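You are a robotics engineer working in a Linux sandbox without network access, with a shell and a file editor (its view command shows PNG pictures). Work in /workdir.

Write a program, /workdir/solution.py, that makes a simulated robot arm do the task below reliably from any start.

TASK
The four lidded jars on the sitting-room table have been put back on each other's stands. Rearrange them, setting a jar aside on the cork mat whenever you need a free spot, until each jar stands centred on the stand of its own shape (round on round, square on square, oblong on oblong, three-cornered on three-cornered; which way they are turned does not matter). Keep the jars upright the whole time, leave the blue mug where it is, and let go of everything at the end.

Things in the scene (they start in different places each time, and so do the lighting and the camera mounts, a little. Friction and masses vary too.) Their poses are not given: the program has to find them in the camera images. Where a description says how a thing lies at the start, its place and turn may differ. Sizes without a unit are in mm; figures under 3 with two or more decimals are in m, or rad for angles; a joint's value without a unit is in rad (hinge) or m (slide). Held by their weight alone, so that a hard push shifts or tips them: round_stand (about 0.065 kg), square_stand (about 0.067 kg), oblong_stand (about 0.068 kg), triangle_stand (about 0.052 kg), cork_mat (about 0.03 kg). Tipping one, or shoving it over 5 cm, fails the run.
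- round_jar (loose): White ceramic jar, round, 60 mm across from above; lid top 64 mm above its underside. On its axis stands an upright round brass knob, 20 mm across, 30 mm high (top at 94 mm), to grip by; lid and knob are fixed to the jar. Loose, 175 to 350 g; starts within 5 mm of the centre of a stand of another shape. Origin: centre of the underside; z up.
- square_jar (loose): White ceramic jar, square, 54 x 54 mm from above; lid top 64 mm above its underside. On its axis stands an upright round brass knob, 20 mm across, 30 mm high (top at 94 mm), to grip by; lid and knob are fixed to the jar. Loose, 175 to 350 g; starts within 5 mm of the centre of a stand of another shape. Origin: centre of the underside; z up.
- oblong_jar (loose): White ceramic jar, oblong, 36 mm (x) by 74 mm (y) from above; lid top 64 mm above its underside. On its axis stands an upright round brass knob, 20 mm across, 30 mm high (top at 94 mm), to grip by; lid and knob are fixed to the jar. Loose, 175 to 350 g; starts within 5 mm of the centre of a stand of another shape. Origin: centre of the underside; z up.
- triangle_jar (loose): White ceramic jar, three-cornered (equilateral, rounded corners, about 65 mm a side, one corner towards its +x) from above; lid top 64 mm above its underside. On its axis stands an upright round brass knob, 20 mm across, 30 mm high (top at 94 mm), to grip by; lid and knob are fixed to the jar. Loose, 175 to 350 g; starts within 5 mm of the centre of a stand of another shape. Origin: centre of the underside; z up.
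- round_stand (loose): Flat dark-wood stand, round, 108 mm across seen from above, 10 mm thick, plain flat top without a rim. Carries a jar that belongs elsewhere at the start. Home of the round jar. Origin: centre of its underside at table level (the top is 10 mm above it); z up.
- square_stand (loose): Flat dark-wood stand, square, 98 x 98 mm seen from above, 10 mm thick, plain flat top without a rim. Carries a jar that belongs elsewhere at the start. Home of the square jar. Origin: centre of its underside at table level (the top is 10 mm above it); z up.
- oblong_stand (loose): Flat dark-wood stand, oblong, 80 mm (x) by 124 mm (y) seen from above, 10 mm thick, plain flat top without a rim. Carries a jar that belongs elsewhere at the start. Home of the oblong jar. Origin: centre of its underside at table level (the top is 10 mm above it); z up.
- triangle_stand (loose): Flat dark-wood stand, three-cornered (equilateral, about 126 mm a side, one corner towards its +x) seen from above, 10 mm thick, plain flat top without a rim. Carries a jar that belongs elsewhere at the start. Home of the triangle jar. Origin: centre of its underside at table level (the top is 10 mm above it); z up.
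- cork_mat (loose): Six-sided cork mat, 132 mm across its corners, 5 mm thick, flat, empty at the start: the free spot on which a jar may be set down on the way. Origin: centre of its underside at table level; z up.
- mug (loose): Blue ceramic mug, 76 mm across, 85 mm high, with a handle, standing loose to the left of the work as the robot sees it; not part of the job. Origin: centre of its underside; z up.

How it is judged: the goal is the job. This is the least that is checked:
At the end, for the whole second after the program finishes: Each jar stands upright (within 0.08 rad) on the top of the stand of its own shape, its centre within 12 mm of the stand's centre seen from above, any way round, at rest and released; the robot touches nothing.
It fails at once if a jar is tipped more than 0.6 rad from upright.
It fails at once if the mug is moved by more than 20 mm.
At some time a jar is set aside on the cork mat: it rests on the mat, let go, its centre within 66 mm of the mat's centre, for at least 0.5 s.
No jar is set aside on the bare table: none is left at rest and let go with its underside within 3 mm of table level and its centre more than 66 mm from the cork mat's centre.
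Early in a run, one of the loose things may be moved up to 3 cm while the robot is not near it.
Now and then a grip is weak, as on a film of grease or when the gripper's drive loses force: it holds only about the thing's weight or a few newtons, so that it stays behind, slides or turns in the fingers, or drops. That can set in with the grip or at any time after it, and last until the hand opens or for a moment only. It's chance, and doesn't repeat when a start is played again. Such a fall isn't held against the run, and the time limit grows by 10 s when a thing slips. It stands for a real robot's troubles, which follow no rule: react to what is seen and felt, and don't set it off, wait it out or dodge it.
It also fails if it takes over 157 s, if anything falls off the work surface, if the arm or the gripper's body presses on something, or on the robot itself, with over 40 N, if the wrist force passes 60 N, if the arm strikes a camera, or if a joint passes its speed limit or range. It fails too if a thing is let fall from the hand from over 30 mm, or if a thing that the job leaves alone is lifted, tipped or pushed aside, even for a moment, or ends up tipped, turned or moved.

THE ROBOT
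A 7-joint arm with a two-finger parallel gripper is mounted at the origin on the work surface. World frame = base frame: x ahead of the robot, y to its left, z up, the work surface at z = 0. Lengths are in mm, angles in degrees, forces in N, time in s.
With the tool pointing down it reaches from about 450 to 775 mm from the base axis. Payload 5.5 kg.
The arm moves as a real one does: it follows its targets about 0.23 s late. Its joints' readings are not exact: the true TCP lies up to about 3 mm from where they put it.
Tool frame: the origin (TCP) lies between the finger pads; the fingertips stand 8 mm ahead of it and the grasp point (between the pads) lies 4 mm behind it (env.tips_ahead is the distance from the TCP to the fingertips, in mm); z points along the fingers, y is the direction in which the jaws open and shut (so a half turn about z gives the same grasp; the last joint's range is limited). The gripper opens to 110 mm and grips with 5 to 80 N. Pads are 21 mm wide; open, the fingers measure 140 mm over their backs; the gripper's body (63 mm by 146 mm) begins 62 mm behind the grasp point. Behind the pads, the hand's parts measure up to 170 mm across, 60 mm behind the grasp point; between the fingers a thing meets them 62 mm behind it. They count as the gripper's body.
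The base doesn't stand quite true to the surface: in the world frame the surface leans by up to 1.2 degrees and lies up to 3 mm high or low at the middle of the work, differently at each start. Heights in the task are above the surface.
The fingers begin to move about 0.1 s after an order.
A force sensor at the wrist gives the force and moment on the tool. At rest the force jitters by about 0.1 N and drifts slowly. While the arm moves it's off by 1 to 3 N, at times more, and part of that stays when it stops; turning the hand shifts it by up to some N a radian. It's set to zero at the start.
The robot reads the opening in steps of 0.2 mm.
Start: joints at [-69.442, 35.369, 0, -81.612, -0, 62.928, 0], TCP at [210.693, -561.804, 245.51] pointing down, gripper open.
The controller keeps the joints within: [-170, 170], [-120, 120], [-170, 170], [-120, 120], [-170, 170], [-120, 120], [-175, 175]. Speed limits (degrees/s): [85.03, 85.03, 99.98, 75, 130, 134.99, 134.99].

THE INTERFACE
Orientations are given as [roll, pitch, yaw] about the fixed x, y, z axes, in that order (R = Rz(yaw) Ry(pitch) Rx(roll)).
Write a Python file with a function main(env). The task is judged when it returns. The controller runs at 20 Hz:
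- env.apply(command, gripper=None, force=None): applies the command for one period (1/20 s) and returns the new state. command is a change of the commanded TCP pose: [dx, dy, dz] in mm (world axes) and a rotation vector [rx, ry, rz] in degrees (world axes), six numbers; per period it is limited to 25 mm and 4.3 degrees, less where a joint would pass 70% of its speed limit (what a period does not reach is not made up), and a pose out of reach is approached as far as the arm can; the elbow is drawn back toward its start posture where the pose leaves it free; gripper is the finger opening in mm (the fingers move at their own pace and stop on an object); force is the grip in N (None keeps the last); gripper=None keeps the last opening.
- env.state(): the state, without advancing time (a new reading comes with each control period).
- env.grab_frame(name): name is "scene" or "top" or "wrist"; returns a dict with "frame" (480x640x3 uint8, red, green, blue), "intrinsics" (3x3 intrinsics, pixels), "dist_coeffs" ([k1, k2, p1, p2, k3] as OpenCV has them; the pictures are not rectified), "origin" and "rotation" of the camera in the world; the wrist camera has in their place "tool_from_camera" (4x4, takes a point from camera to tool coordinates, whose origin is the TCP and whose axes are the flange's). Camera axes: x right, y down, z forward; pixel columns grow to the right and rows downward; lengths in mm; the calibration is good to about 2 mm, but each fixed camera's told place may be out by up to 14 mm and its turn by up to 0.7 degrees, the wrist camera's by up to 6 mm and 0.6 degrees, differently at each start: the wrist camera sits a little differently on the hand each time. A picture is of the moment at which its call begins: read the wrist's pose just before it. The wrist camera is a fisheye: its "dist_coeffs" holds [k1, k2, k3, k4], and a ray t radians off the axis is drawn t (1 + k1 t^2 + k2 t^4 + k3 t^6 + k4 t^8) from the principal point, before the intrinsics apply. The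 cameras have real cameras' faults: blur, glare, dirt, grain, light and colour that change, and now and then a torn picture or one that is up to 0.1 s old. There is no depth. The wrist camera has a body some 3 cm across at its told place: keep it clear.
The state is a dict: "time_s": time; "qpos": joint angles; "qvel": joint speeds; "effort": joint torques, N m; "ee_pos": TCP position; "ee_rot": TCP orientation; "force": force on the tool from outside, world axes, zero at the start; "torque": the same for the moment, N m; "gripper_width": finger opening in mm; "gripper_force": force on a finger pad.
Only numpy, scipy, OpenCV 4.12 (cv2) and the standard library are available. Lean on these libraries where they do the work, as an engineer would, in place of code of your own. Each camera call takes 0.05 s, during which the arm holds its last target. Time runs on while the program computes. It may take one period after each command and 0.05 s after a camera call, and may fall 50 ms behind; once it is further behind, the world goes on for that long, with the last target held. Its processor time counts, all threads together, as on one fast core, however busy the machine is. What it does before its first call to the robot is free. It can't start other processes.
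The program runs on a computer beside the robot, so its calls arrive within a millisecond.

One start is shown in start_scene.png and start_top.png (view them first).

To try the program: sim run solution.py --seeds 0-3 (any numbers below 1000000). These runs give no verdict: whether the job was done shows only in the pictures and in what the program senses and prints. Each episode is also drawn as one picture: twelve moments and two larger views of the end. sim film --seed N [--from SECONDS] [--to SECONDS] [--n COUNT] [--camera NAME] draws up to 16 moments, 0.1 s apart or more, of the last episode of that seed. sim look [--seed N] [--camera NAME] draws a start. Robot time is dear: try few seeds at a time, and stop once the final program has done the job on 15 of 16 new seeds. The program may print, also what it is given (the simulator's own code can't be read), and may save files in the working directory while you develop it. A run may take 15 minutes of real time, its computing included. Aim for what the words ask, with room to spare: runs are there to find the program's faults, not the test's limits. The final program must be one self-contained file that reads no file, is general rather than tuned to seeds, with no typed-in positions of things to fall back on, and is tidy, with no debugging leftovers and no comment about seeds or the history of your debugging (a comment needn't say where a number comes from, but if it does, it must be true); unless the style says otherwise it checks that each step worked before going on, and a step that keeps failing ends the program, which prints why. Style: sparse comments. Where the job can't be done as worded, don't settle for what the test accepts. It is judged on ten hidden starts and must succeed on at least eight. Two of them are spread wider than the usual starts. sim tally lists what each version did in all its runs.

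View /workdir/start_scene.png

View /workdir/start_top.png

```bash
cd /workdir; ls -la; sim --help; sim run --help; sim look --help; sim film --help; nproc; python3 -c "import cv2,scipy,numpy;print(cv2.__version__,scipy.__version__,numpy.__version__)"
```

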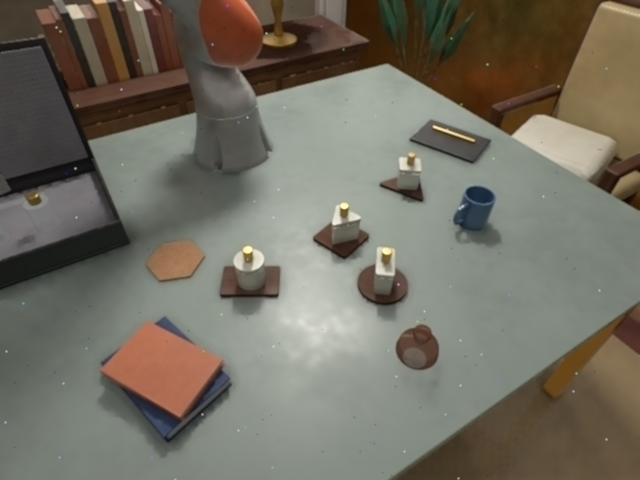

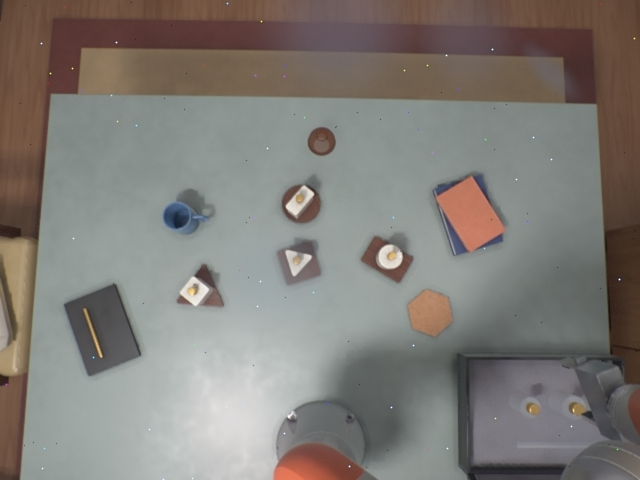

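```text
total 628
drwxr-xr-x  3 agent agent   4096 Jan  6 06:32 .
drwxr-xr-x 23 root  root    4096 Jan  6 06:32 ..
drwxr-xr-x  2 agent agent   4096 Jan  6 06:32 pics
-rw-r--r--  1 agent agent 313112 Jan  1  1970 start_scene.png
-rw-r--r--  1 agent agent 313685 Jan  1  1970 start_top.png
usage: sim [-h] {run,look,film,tally} ...

positional arguments:
  {run,look,film,tally}

options:
  -h, --help            show this help message and exit
usage: sim run [-h] [--seeds SEEDS] [--film] program

positional arguments:
  program

options:
  -h, --help     show this help message and exit
  --seeds SEEDS
  --film
usage: sim look [-h] [--seed SEED] [--camera CAMERA]

options:
  -h, --help       show this help message and exit
  --seed SEED
  --camera CAMERA
usage: sim film [-h] [--seed SEED] [--from START] [--to STOP] [--n N]
                [--camera CAMERA]

options:
  -h, --help       show this help message and exit
  --seed SEED
  --from START
  --to STOP
  --n N
  --camera CAMERA
4
4.12.0 1.16.1 2.3.5
```

```bash
cd /workdir; for s in 1 2 3; do sim look --seed $s; done; sim look --seed 1 --camera wrist; ls -la pics
```

```text
picture: /workdir/pics/look_1.png
picture: /workdir/pics/look_2.png
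picture: /workdir/pics/look_3.png
picture: /workdir/pics/look_4.png
total 1240
drwxr-xr-x 2 agent agent   4096 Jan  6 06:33 .
drwxr-xr-x 3 agent agent   4096 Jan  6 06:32 ..
-rw-r--r-- 1 agent agent 308327 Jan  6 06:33 look_1.png
-rw-r--r-- 1 agent agent 308952 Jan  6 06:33 look_2.png
-rw-r--r-- 1 agent agent 307441 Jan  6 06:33 look_3.png
-rw-r--r-- 1 agent agent 327281 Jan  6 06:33 look_4.png
```

View /workdir/pics/look_1.png

View /workdir/pics/look_2.png

View /workdir/pics/look_4.png

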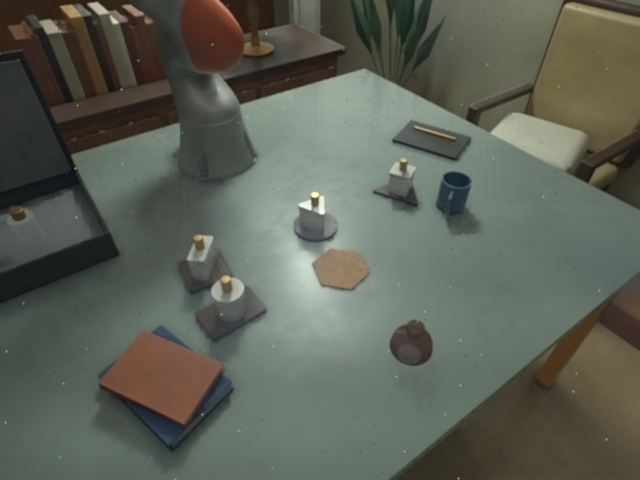

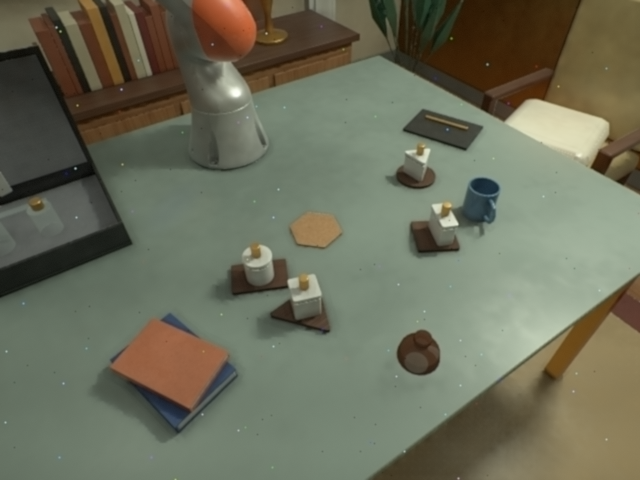

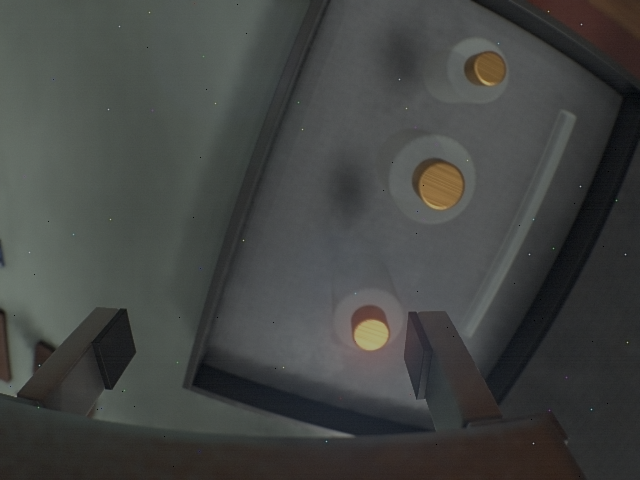

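```bash
cd /workdir; mkdir -p data; cat > probe.py <<'E'
import numpy as np, pickle, time, os
from scipy.spatial.transform import Rotation as Ro
np.set_printoptions(precision=3,suppress=True)
def main(env):
    log=[]
    def grab(n):
        s=env.state(); f=env.grab_frame(n); log.append((n,s,f)); return f
    print(env.state(), env.tips_ahead, [a for a in dir(env) if not a.startswith('_')])
    for n in ['top','scene','wrist']:
        f=grab(n); print(n,{k:v for k,v in f.items() if k!='frame'})
    for i in range(3): grab('top'); grab('scene')
    pickle.dump(log,open('/workdir/data/p0.pkl','wb'))
E
sim run probe.py --seeds 1
```

```text
seed 1: ran (1.75 s)
  peaks (forces smoothed over 0.04 s; joint_speed as a share of its limit): {'wrist_N': 0.03, 'joint_speed': 0.0}
  printed:
    {'time_s': 0.0, 'qpos': array([-69.442,  35.369,   0.   , -81.613,   0.   ,  62.929,  -0.001]), 'qvel': array([-0.187, -0.021,  0.236,  0.167,  0.136,  0.155,  0.098]), 'effort': array([  0.967, -59.818,  -0.032,  24.796,  -0.591,  -0.006,   0.012]), 'ee_pos': array([ 210.696, -561.788,  245.495]), 'ee_rot': array([179.999,   0.089, 110.559]), 'force': array([0., 0., 0.]), 'torque': array([ 0.002, -0.005,  0.001]), 'gripper_force': 0.0, 'gripper_width': 110.432} 8.0 ['Unreachable', 'apply', 'grab_frame', 'state', 'tips_ahead']
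    top {'intrinsics': array([[435.75,   0.  , 321.75],
           [  0.  , 434.58, 248.39],
           [  0.  ,   0.  ,   1.  ]]), 'dist_coeffs': array([-0.052,  0.054,  0.   ,  0.001, -0.018]), 'origin': array([ 401.97 ,   15.632, 1195.658]), 'rotation': array([-174.839,    0.382,  -91.142])}
    scene {'intrinsics': array([[439.773,   0.   , 319.5  ],
           [  0.   , 439.773, 239.5  ],
           [  0.   ,   0.   ,   1.   ]]), 'dist_coeffs': array([-0.05,  0.06,  0.  ,  0.  ,  0.  ]), 'origin': array([1117.68 , -409.57 ,  704.781]), 'rotation': array([-132.238,   -0.021,   54.875])}
    wrist {'intrinsics': array([[419.3,   0. , 319.5],
           [  0. , 419. , 239.5],
           [  0. ,   0. ,   1. ]]), 'dist_coeffs': array([-0.012,  0.   ,  0.   ,  0.   ]), 'tool_from_camera': array([[  -0.   ,    0.948,    0.319,  -82.646],
           [  -1.   ,   -0.   ,   -0.   ,  -16.484],
           [  -0.   ,   -0.319,    0.948, -128.662],
           [   0.   ,    0.   ,    0.   ,    1.   ]])}
1 run
```

```bash
cd /workdir; mkdir -p tops; for s in $(seq 0 23); do p=$(sim look --seed $s --camera top | sed 's/picture: //'); mv $p tops/t$s.png; done; python3 -c "
import cv2,numpy as np
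for k in range(2):
  ims=[cv2.resize(cv2.imread(f'tops/t{s}.png')[100:400,110:530],None,fx=1.15,fy=1.15) for s in range(12*k,12*k+12)]
  cv2.imwrite(f'm{k}.png',np.vstack([np.hstack(ims[i*4:i*4+4]) for i in range(3)]))
"
```

View /workdir/m0.png

View /workdir/m1.png

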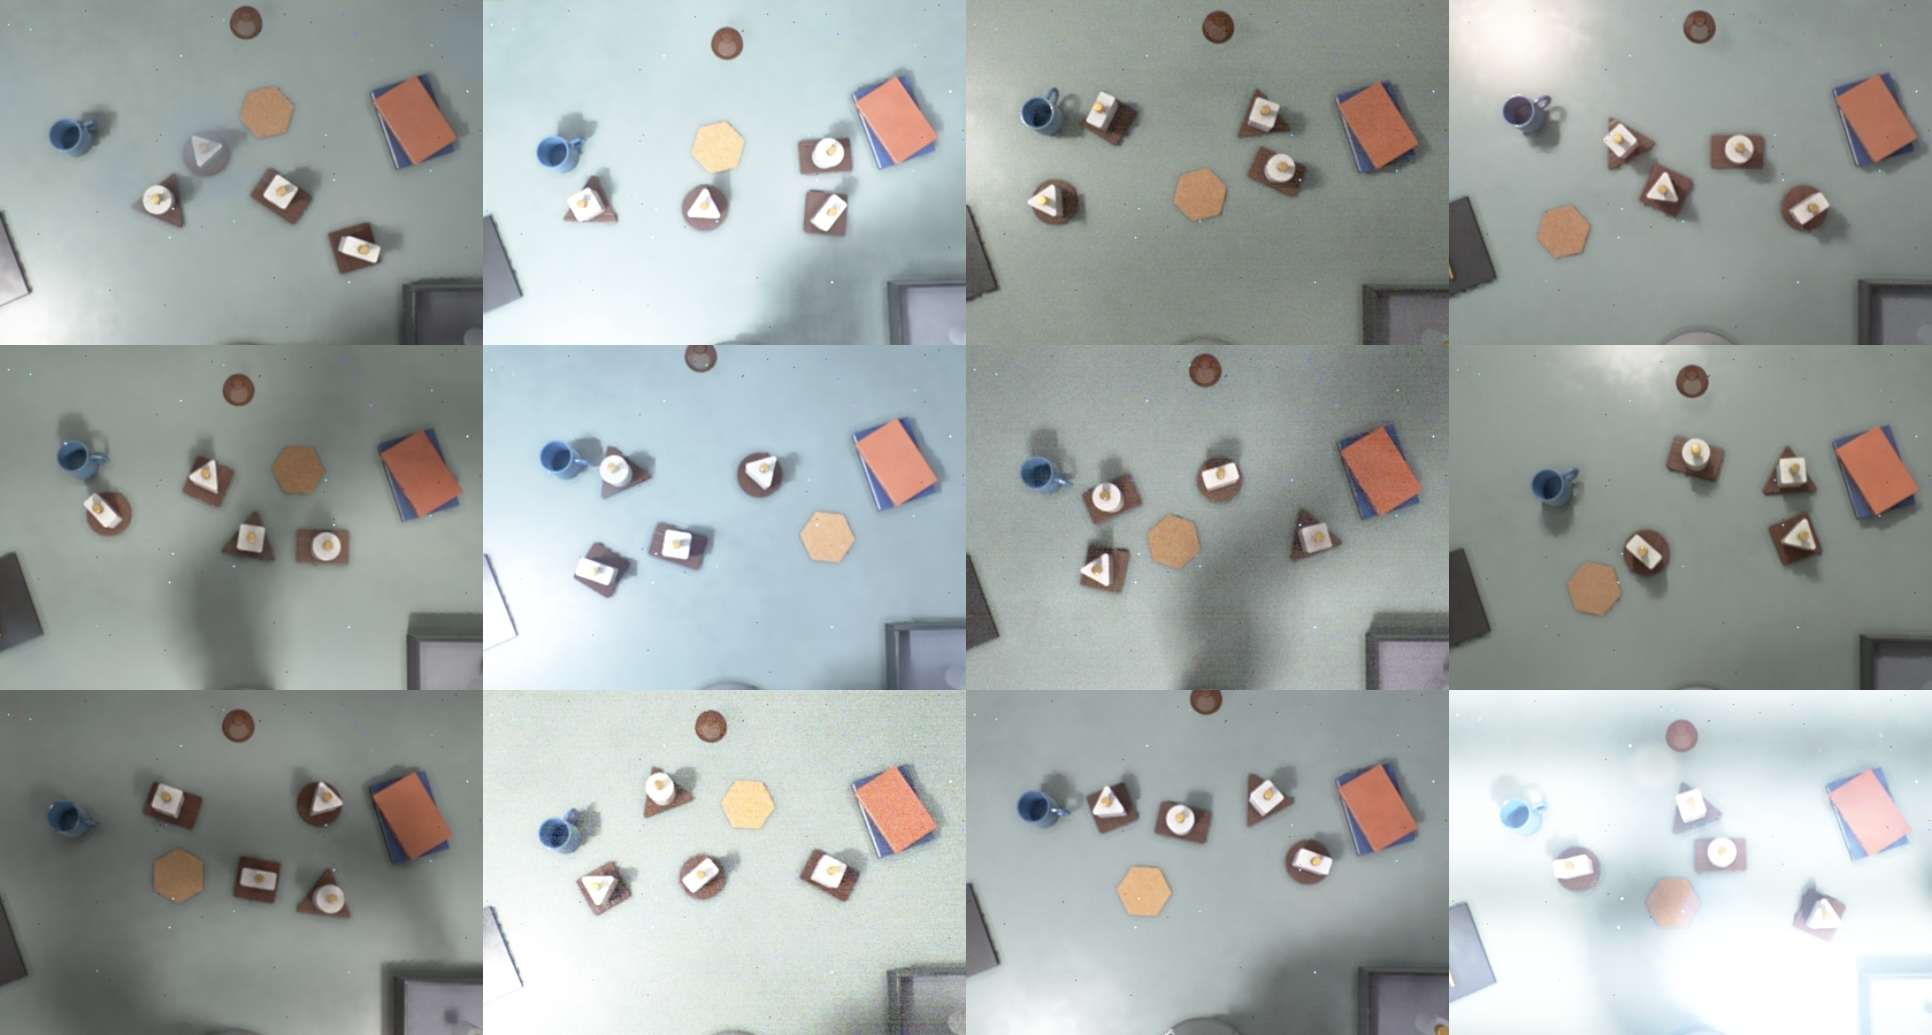

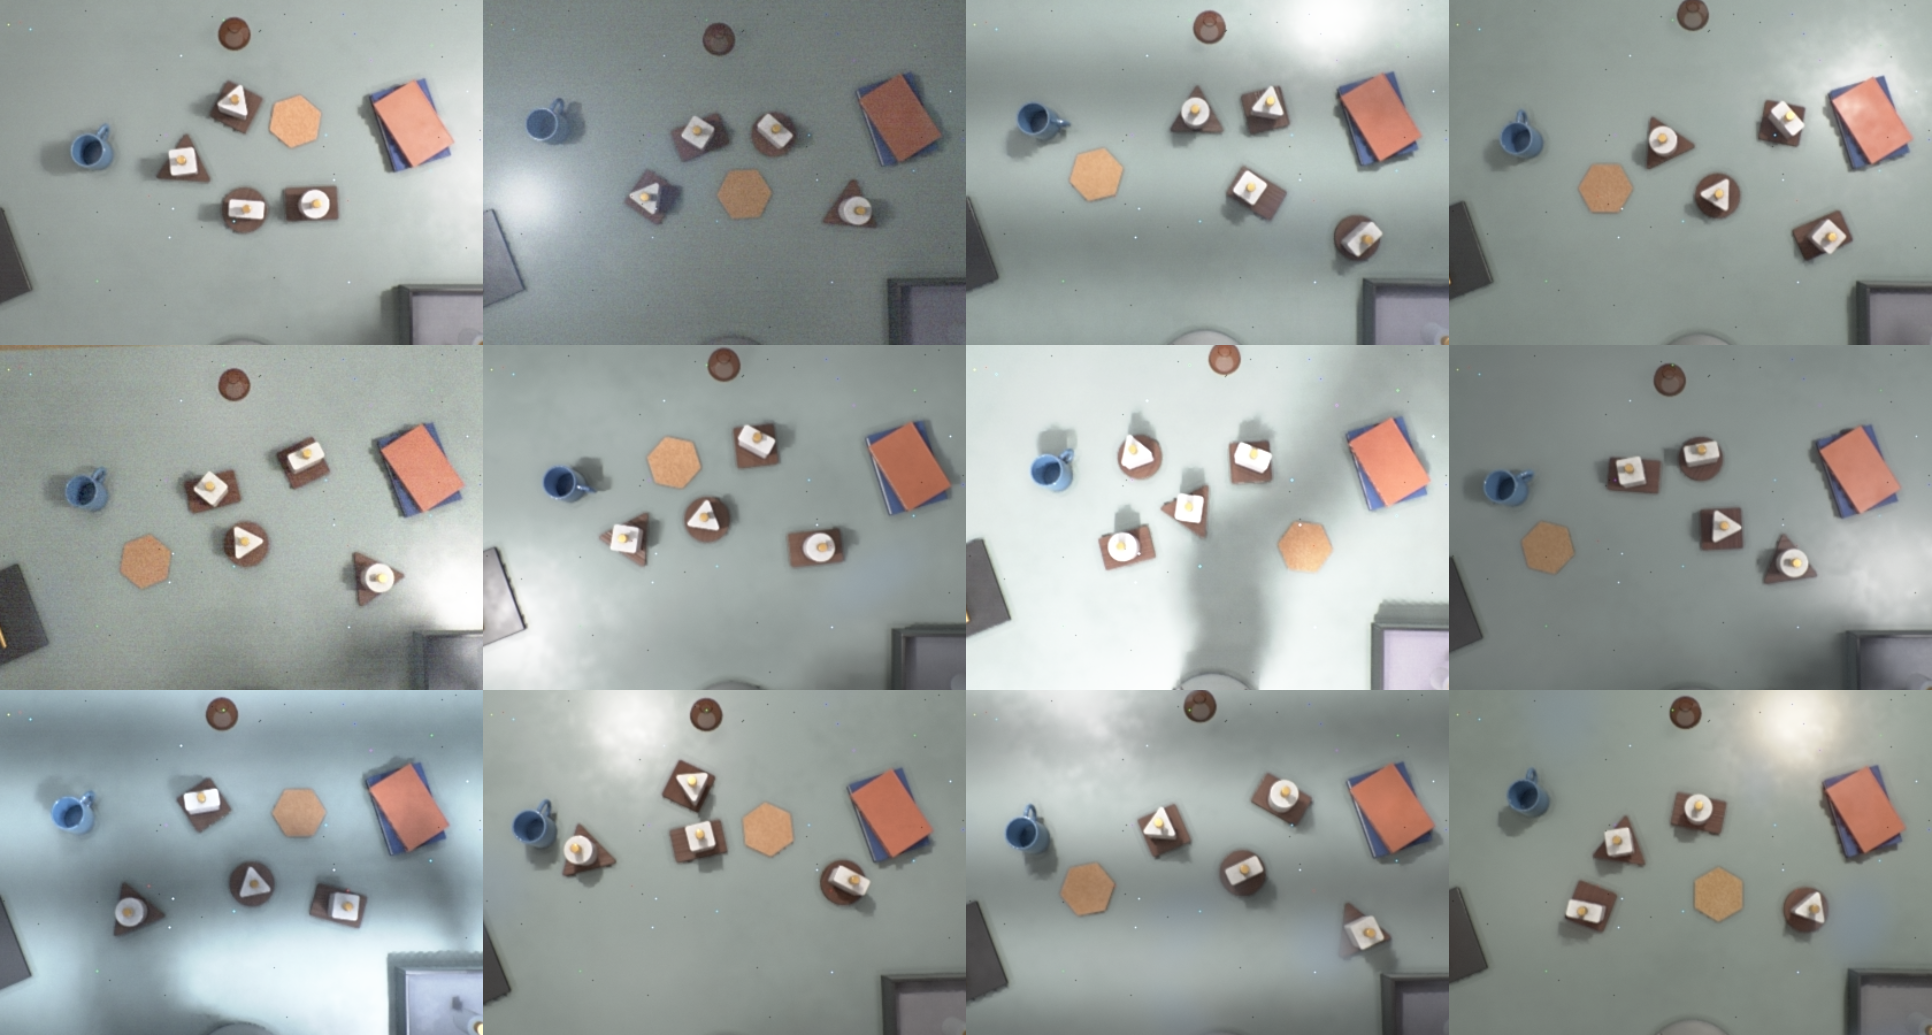

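```bash
cd /workdir; cat > probe.py <<'E'
import numpy as np, pickle, time, os
from scipy.spatial.transform import Rotation as Ro
np.set_printoptions(precision=3,suppress=True)
def main(env):
    log=[]; tr=[]
    def grab(n):
        s=env.state(); f=env.grab_frame(n); log.append((n,s,f)); return f
    for i in range(3): grab('top'); grab('scene')
    s=env.state(); cur=np.r_[s['ee_pos'],s['ee_rot'][2]]
    def go(g):
        nonlocal cur
        g=np.array(g,float); d=g-cur
        T=max(np.linalg.norm(d[:3])/300,abs(d[3])/60,.3)*1.57; n=int(T*20)+1
        u=np.diff((1-np.cos(np.linspace(0,np.pi,n+1)))/2)
        for k in u:
            cur=cur+d*k; tr.append((cur,env.apply([*(d[:3]*k),0,0,d[3]*k])))
        for i in range(12): tr.append((cur,env.apply([0]*6)))
        print(g,env.state()['ee_pos'],env.state()['ee_rot'],env.state()['force'])
        grab('wrist');grab('wrist')
    go([480,-300,300,150]); go([530,-180,300,180]); go([530,0,300,180]); go([530,200,300,180])
    go([500,200,170,180]); go([530,0,170,180]); go([530,0,170,260]);go([530,-160,170,180]); grab('top');grab('scene')
    pickle.dump((log,tr),open('/workdir/data/p%d.pkl'%int(time.time()*1000%1e8),'wb'))
E
rm data/*; sim run probe.py --seeds 11; sim run probe.py --seeds 0; ls -tr data
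```

```text
seed 11: ran (18.19 s, 0.09 s of it while the program computed)
  peaks (forces smoothed over 0.04 s; joint_speed as a share of its limit): {'wrist_N': 1.96, 'joint_speed': 0.39}
  printed:
    [ 480. -300.  300.  150.] [ 479.882 -300.083  299.985] [-179.999    0.092  149.984] [ 0.153 -0.099  0.273]
    [ 530. -180.  300.  180.] [ 529.865 -180.182  299.994] [179.999   0.089 179.943] [0.424 0.048 0.187]
    [530.   0. 300. 180.] [529.955  -0.24  299.98 ] [-179.999    0.089  179.993] [ 0.465 -0.066  0.145]
    [530. 200. 300. 180.] [529.964 199.783 300.007] [179.998   0.092 179.991] [ 0.393 -0.016  0.192]
    [500. 200. 170. 180.] [500.    199.983 170.266] [-179.999    0.087  179.994] [ 0.425 -0.188  0.315]
    [530.   0. 170. 180.] [529.915   0.264 170.014] [-180.       0.089  179.999] [0.462 0.133 0.181]
    [530.   0. 170. 260.] [529.954   0.016 169.997] [-179.998    0.091 -100.03 ] [ 0.205  0.736 -0.061]
    [ 530. -160.  170.  180.] [ 529.931 -159.963  169.988] [ 180.       0.089 -179.982] [0.401 0.182 0.123]
seed 11 drawn, picture: /workdir/pics/film_2_11.png
1 run
seed 0: ran (18.17 s, 0.07 s of it while the program computed)
  peaks (forces smoothed over 0.04 s; joint_speed as a share of its limit): {'wrist_N': 1.94, 'joint_speed': 0.39}
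  printed:
    [ 480. -300.  300.  150.] [ 479.93  -300.096  299.982] [179.999   0.095 149.987] [-0.785 -0.236 -0.113]
    [ 530. -180.  300.  180.] [ 529.917 -180.237  300.   ] [-179.999    0.09   179.943] [-1.514 -0.47  -0.144]
    [530.   0. 300. 180.] [529.994  -0.234 299.999] [179.999   0.09  179.999] [-1.351 -0.573 -0.009]
    [530. 200. 300. 180.] [529.969 199.802 299.971] [-180.       0.087 -180.   ] [-1.093 -0.309 -0.105]
    [500. 200. 170. 180.] [500.068 200.012 170.255] [179.998   0.09  179.998] [-1.439 -0.731 -0.044]
    [530.   0. 170. 180.] [529.955   0.23  169.979] [-179.999    0.088 -180.   ] [-1.267 -0.385 -0.111]
    [530.   0. 170. 260.] [529.987   0.015 170.01 ] [ 179.999    0.092 -100.026] [-1.373 -2.171  0.05 ]
    [ 530. -160.  170.  180.] [ 529.978 -159.971  169.993] [ 180.       0.088 -179.98 ] [-1.414 -0.497  0.101]
seed 0 drawn, picture: /workdir/pics/film_3_0.png
1 run
p17512612.pkl
p17541102.pkl
```

```bash
cd /workdir; mv data/p17512612.pkl data/a11.pkl; mv data/p17541102.pkl data/a0.pkl; python3 -c "
import cv2,numpy as np,pickle
for k in (11,0):
  log,tr=pickle.load(open(f'data/a{k}.pkl','rb'))
  ims=[f['frame'][...,::-1] for n,s,f in log if n=='wrist'][::2]+[log[1][2]['frame'][...,::-1]]
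  cv2.imwrite(f'w{k}.png',np.vstack([np.hstack(ims[i*3:i*3+3]) for i in range(3)]))
for c,s in tr[30:70]: print(np.round(c-np.r_[s['ee_pos'],s['ee_rot'][2]%360],2),np.round(s['force'],2),np.round(np.abs(s['qvel']).max(),2))
"
```

View /workdir/w11.png

View /workdir/w0.png

```text
[36.31 37.04  7.55  5.45] [ 0.3   0.01 -0.46] 20.94
[34.12 34.83  7.07  5.12] [0.18 0.09 0.07] 20.3
[31.76 32.4   6.6   4.76] [ 1.03  0.35 -0.57] 19.45
[29.16 29.74  6.05  4.37] [-0.16  0.27  0.27] 18.47
[26.43 26.94  5.49  3.96] [0.96 0.69 0.26] 17.24
[23.51 23.94  4.87  3.52] [-0.5   0.59  0.78] 15.98
[20.42 20.82  4.22  3.06] [-0.79  1.12 -0.44] 14.72
[17.24 17.56  3.58  2.58] [-1.15  0.19  0.26] 13.34
[13.9  14.15  2.9   2.07] [0.12 0.53 0.71] 11.58
[10.53 10.76  2.18  1.58] [-0.28  1.33  0.61] 9.94
[7.47 7.68 1.53 1.13] [-0.16  0.55 -0.26] 8.64
[5.15 5.31 1.09 0.78] [-0.31  0.52 -0.42] 6.84
[3.5  3.61 0.75 0.53] [-0.55  0.78 -0.15] 5.54
[2.32 2.37 0.48 0.35] [-0.78  0.15 -0.21] 4.71
[1.53 1.59 0.34 0.24] [-0.75  0.08 -0.12] 3.9
[1.02 1.05 0.22 0.15] [-0.82 -0.14 -0.1 ] 3.56
[0.68 0.72 0.14 0.11] [-0.58 -0.03 -0.07] 3.19
[0.42 0.47 0.07 0.07] [-0.8   0.11 -0.31] 3.32
[0.29 0.33 0.04 0.05] [-0.87  0.04 -0.27] 3.06
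[0.21 0.23 0.05 0.03] [-0.74 -0.11 -0.29] 3.19
[0.12 0.15 0.04 0.02] [-0.93 -0.26 -0.12] 3.0
[0.07 0.1  0.02 0.01] [-0.78 -0.24 -0.11] 3.17
[ 0.52  1.19 -0.    0.3 ] [-0.86 -0.23 -0.13] 2.09
[ 1.88  4.54 -0.01  1.13] [-0.84 -0.2  -0.08] 1.59
[ 4.03  9.63 -0.01  2.4 ] [-1.06 -0.91 -0.37] 2.73
[ 6.65 15.91  0.02  3.95] [-1.54 -1.53 -0.11] 5.02
[9.420e+00 2.262e+01 1.000e-02 5.620e+00] [-1.42 -1.73  0.24] 8.08
[1.214e+01 2.926e+01 2.000e-02 7.270e+00] [-1.47 -1.99 -0.29] 11.51
[1.460e+01 3.531e+01 3.000e-02 8.770e+00] [-1.96 -2.67  0.08] 14.89
[1.656e+01 4.032e+01 4.000e-02 1.002e+01] [-2.16 -2.1   0.56] 18.13
[1.800e+01 4.405e+01 3.000e-02 1.095e+01] [-1.93 -1.32  0.93] 20.58
[1.875e+01 4.623e+01 3.000e-02 1.149e+01] [-0.71 -0.61 -0.99] 22.93
[1.885e+01 4.676e+01 4.000e-02 1.162e+01] [-0.74 -1.76 -1.16] 24.31
[1.824e+01 4.554e+01 3.000e-02 1.132e+01] [-1.96 -0.2  -1.39] 24.91
[1.696e+01 4.264e+01 2.000e-02 1.060e+01] [-1.82 -0.3  -0.81] 24.53
[15.08 38.09  0.05  9.47] [-1.03 -0.48  0.41] 23.57
[12.65 32.14  0.05  7.99] [-0.87  0.49 -0.26] 21.64
[ 9.71 24.96  0.04  6.21] [-0.25  0.32  0.57] 19.06
[ 6.89 17.91  0.02  4.47] [0.09 0.78 0.16] 15.49
[ 4.740e+00  1.248e+01 -1.000e-02  3.130e+00] [-0.54  0.5  -0.84] 12.11
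```

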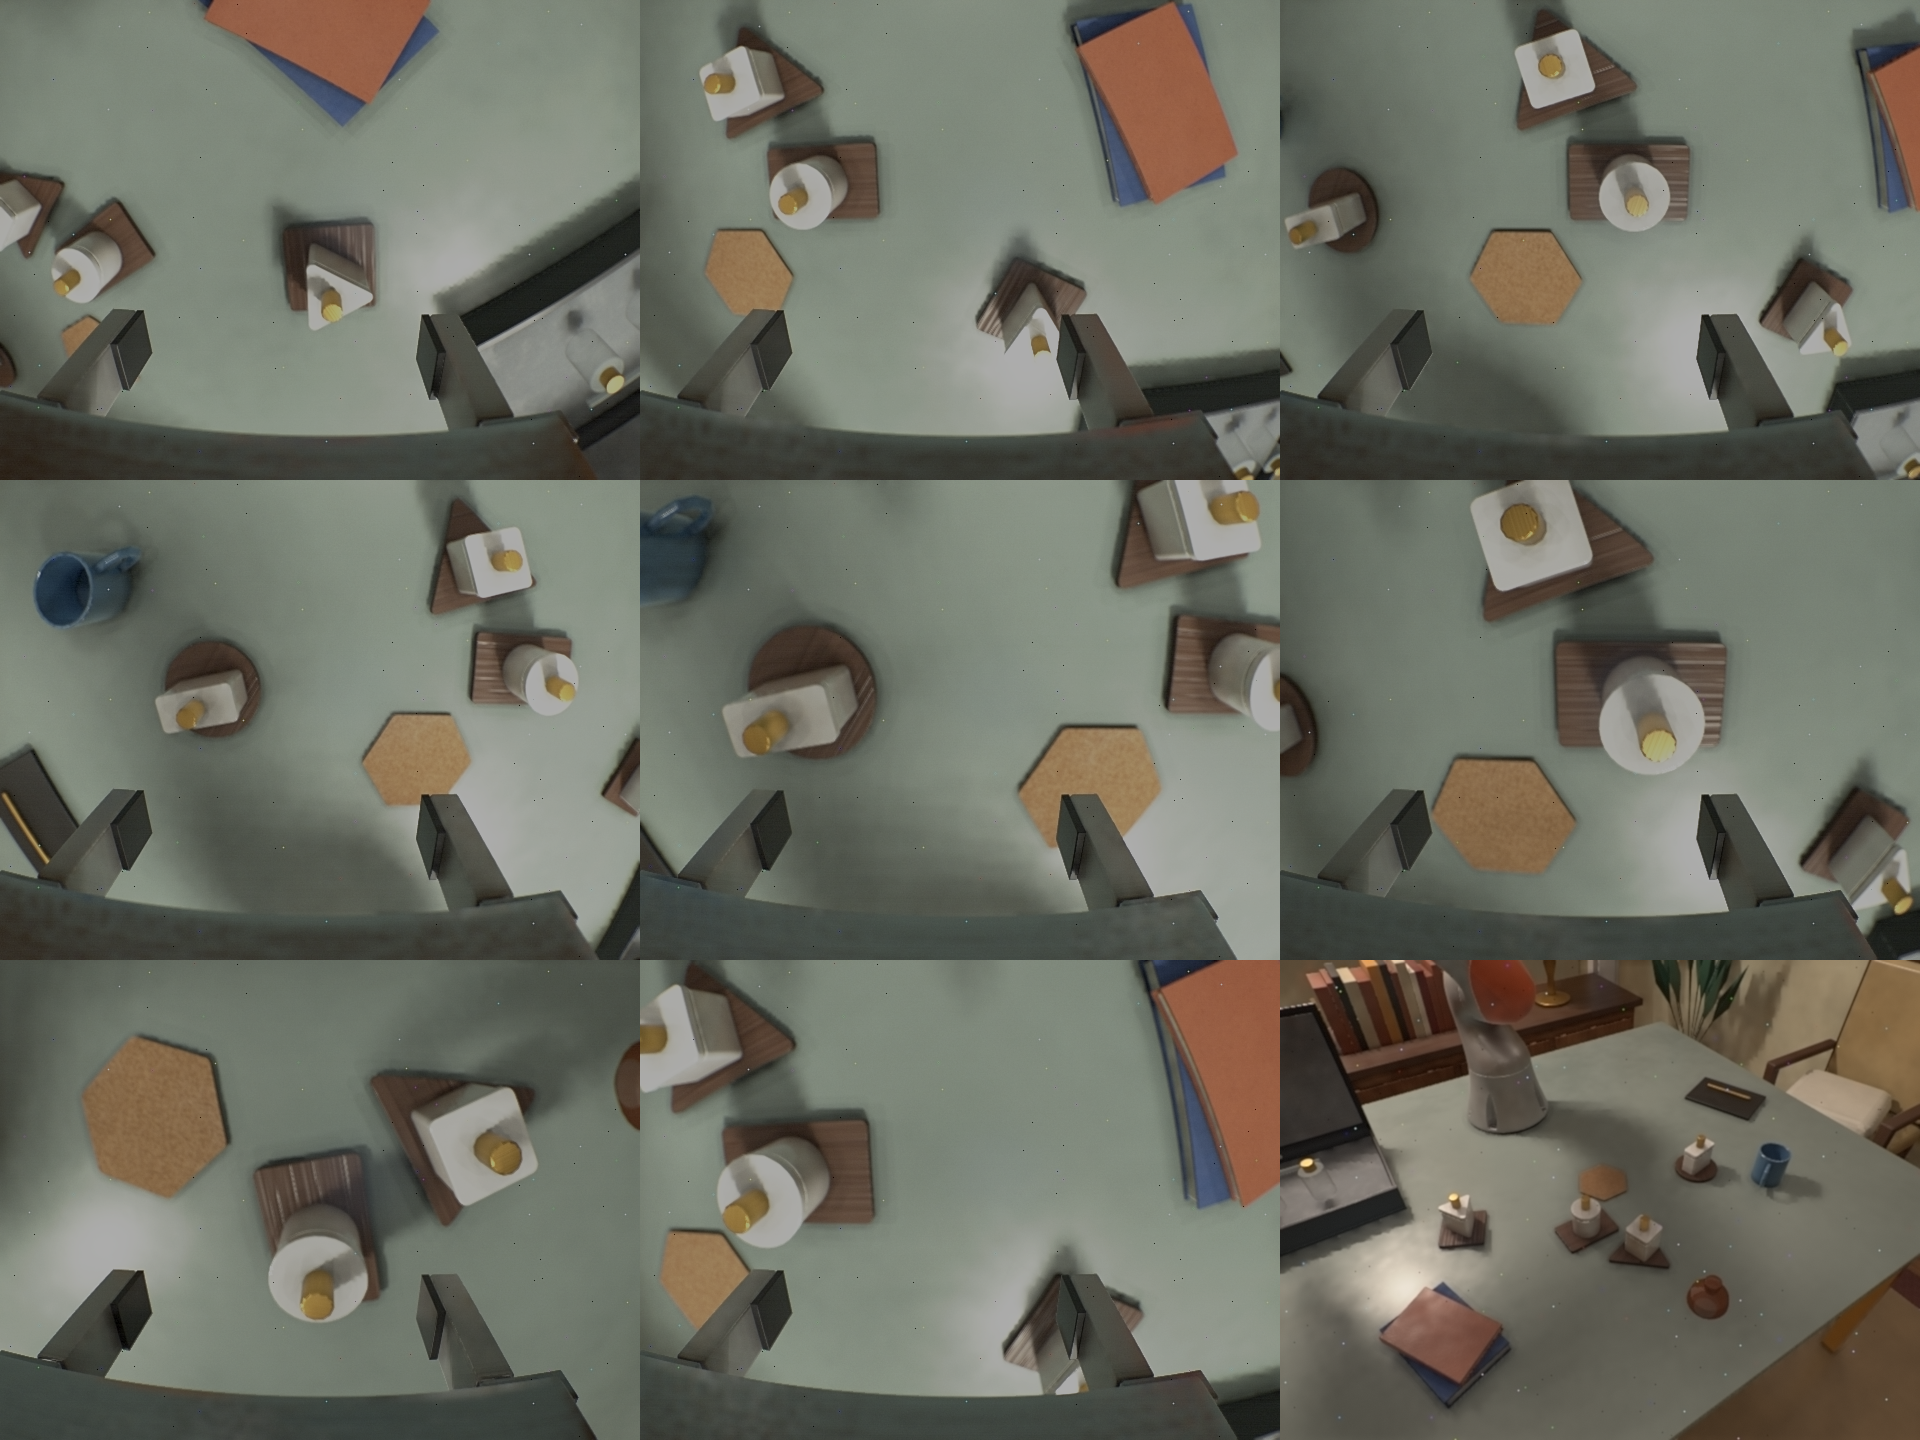

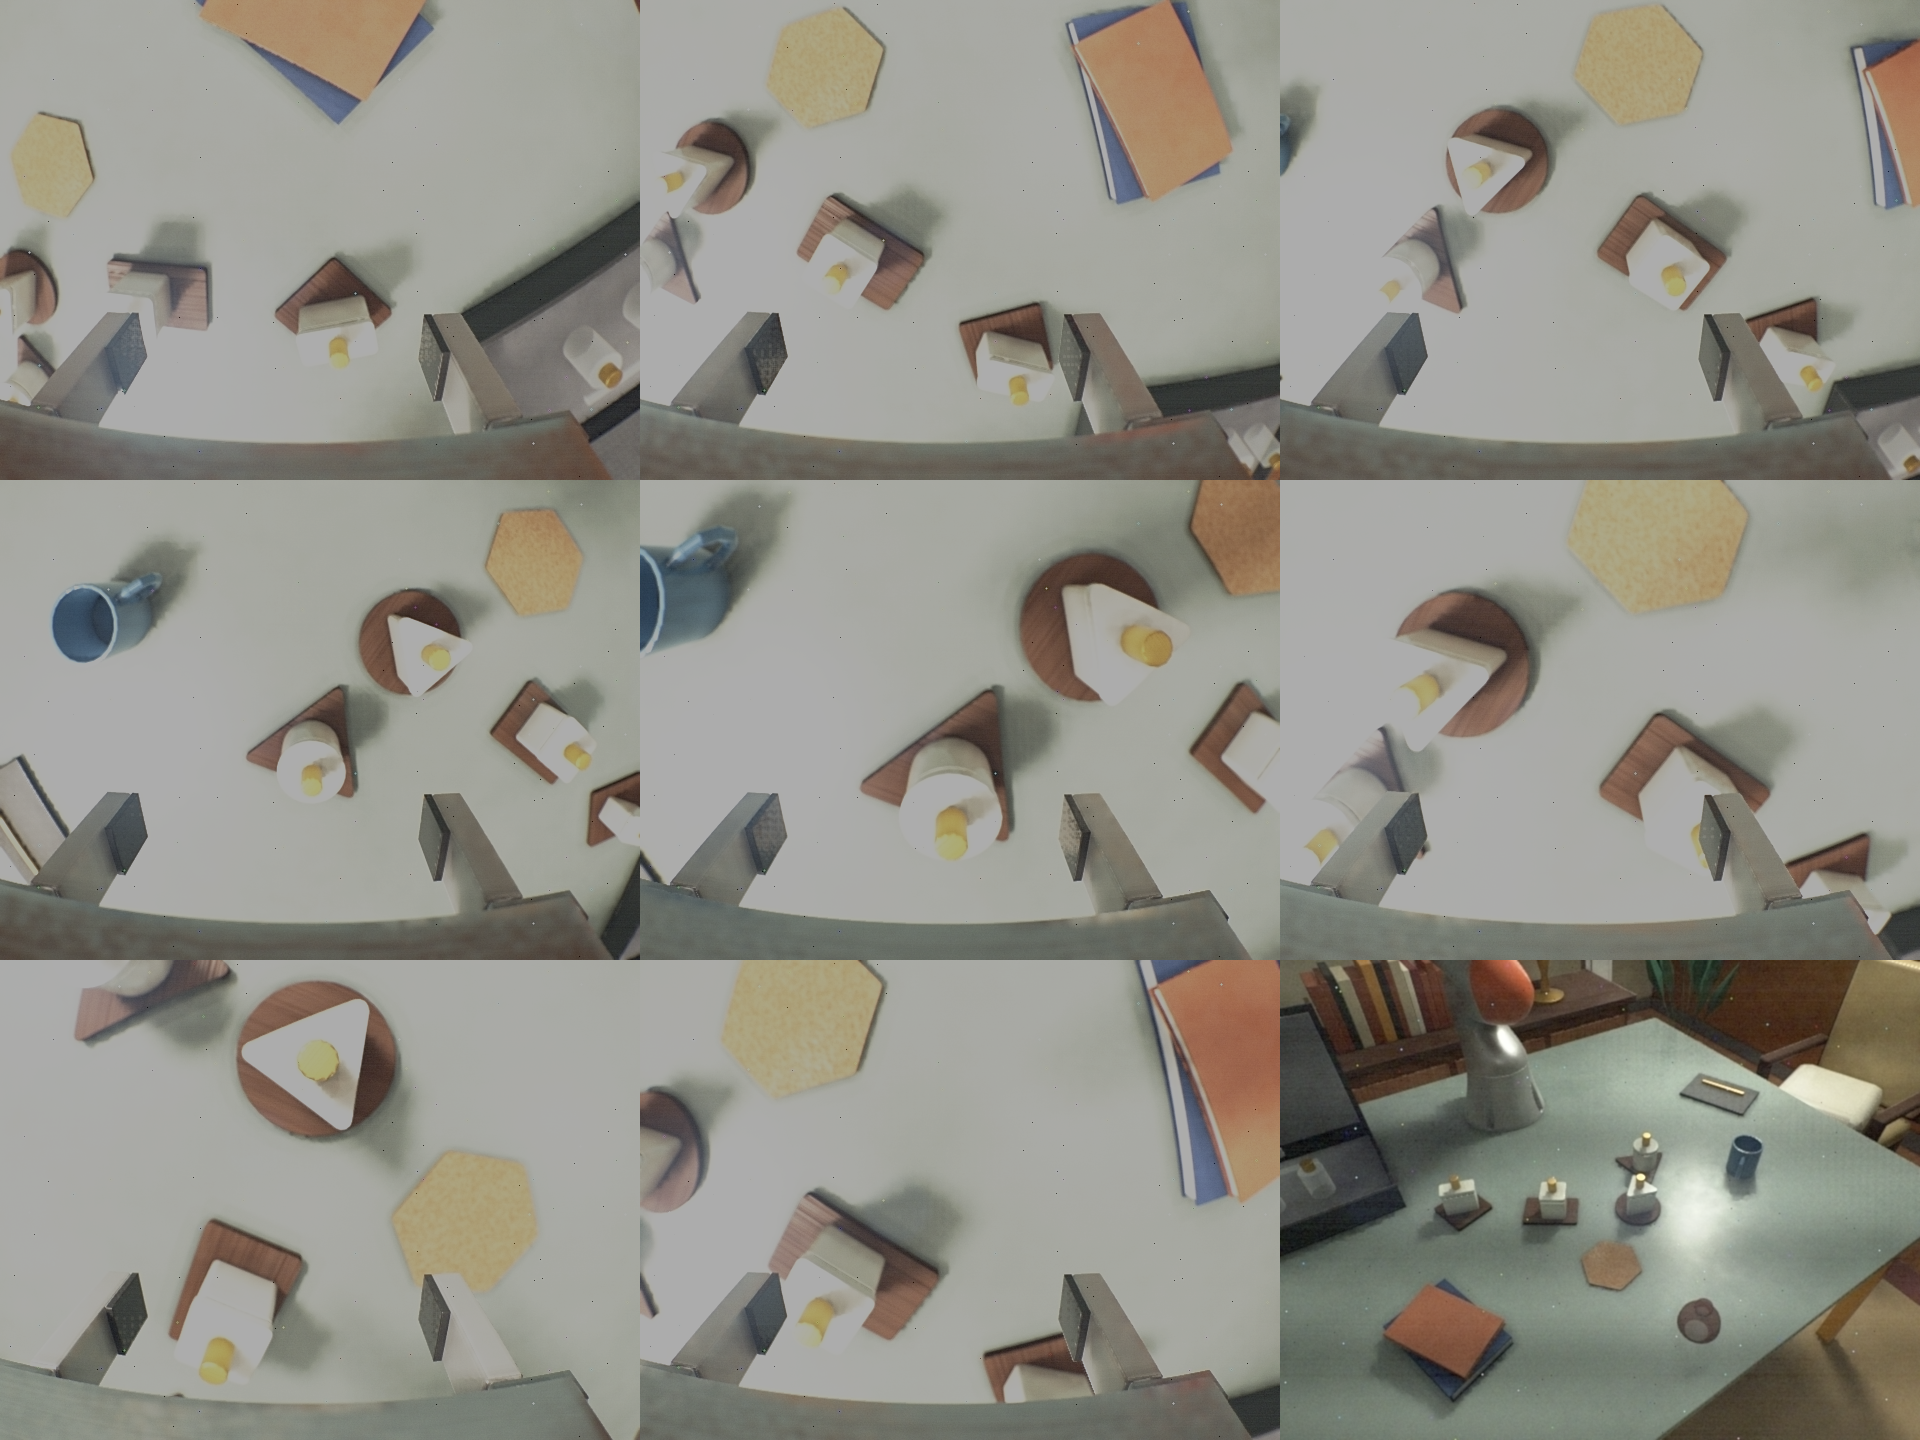

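```bash
cd /workdir; cat > rect.py <<'E'
import cv2,numpy as np,pickle
from scipy.spatial.transform import Rotation as Ro
def pose(s,f):
    T=np.eye(4);T[:3,:3]=Ro.from_euler('xyz',s['ee_rot'],degrees=True).as_matrix();T[:3,3]=s['ee_pos'];return T@f['tool_from_camera']
def proj(P,T,f):
    p=(P-T[:3,3])@T[:3,:3]
    return cv2.fisheye.projectPoints(p.reshape(-1,1,3),np.zeros(3),np.zeros(3),f['intrinsics'],f['dist_coeffs'])[0].reshape(-1,2)
def ortho(s,f,uv,z,half=80,res=.33):
    T=pose(s,f); d=cv2.fisheye.undistortPoints(np.array([[uv]],float),f['intrinsics'],f['dist_coeffs'])[0,0]
    d=T[:3,:3]@np.r_[d,1]; c=T[:3,3]+d*(z-T[2,3])/d[2]
    n=480; g=(np.arange(n)-n/2)*half*2/n; X,Y=np.meshgrid(g,g,indexing='ij')
    m=proj(np.c_[c[0]-X.ravel(),c[1]-Y.ravel(),np.full(n*n,z)],T,f).reshape(n,n,2).astype('f4')
    return cv2.remap(f['frame'][...,::-1],m,None,cv2.INTER_CUBIC)
W={k:[(s,f) for n,s,f in pickle.load(open(f'data/a{k}.pkl','rb'))[0] if n=='wrist'][::2] for k in (0,11)}
ims=[ortho(*W[0][6],(315,98),74,60),ortho(*W[11][5],(250,55),74,60),ortho(*W[11][5],(372,243),74,60),ortho(*W[11][4],(145,240),74,60),
ortho(*W[0][4],(305,290),10),ortho(*W[11][5],(362,213),10),ortho(*W[11][6],(155,155),5),ortho(*W[11][0],(330,268),10)]
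cv2.imwrite('z.png',np.vstack([np.hstack(ims[:4]),np.hstack(ims[4:])])*1)
E
python3 rect.py
```

View /workdir/z.png

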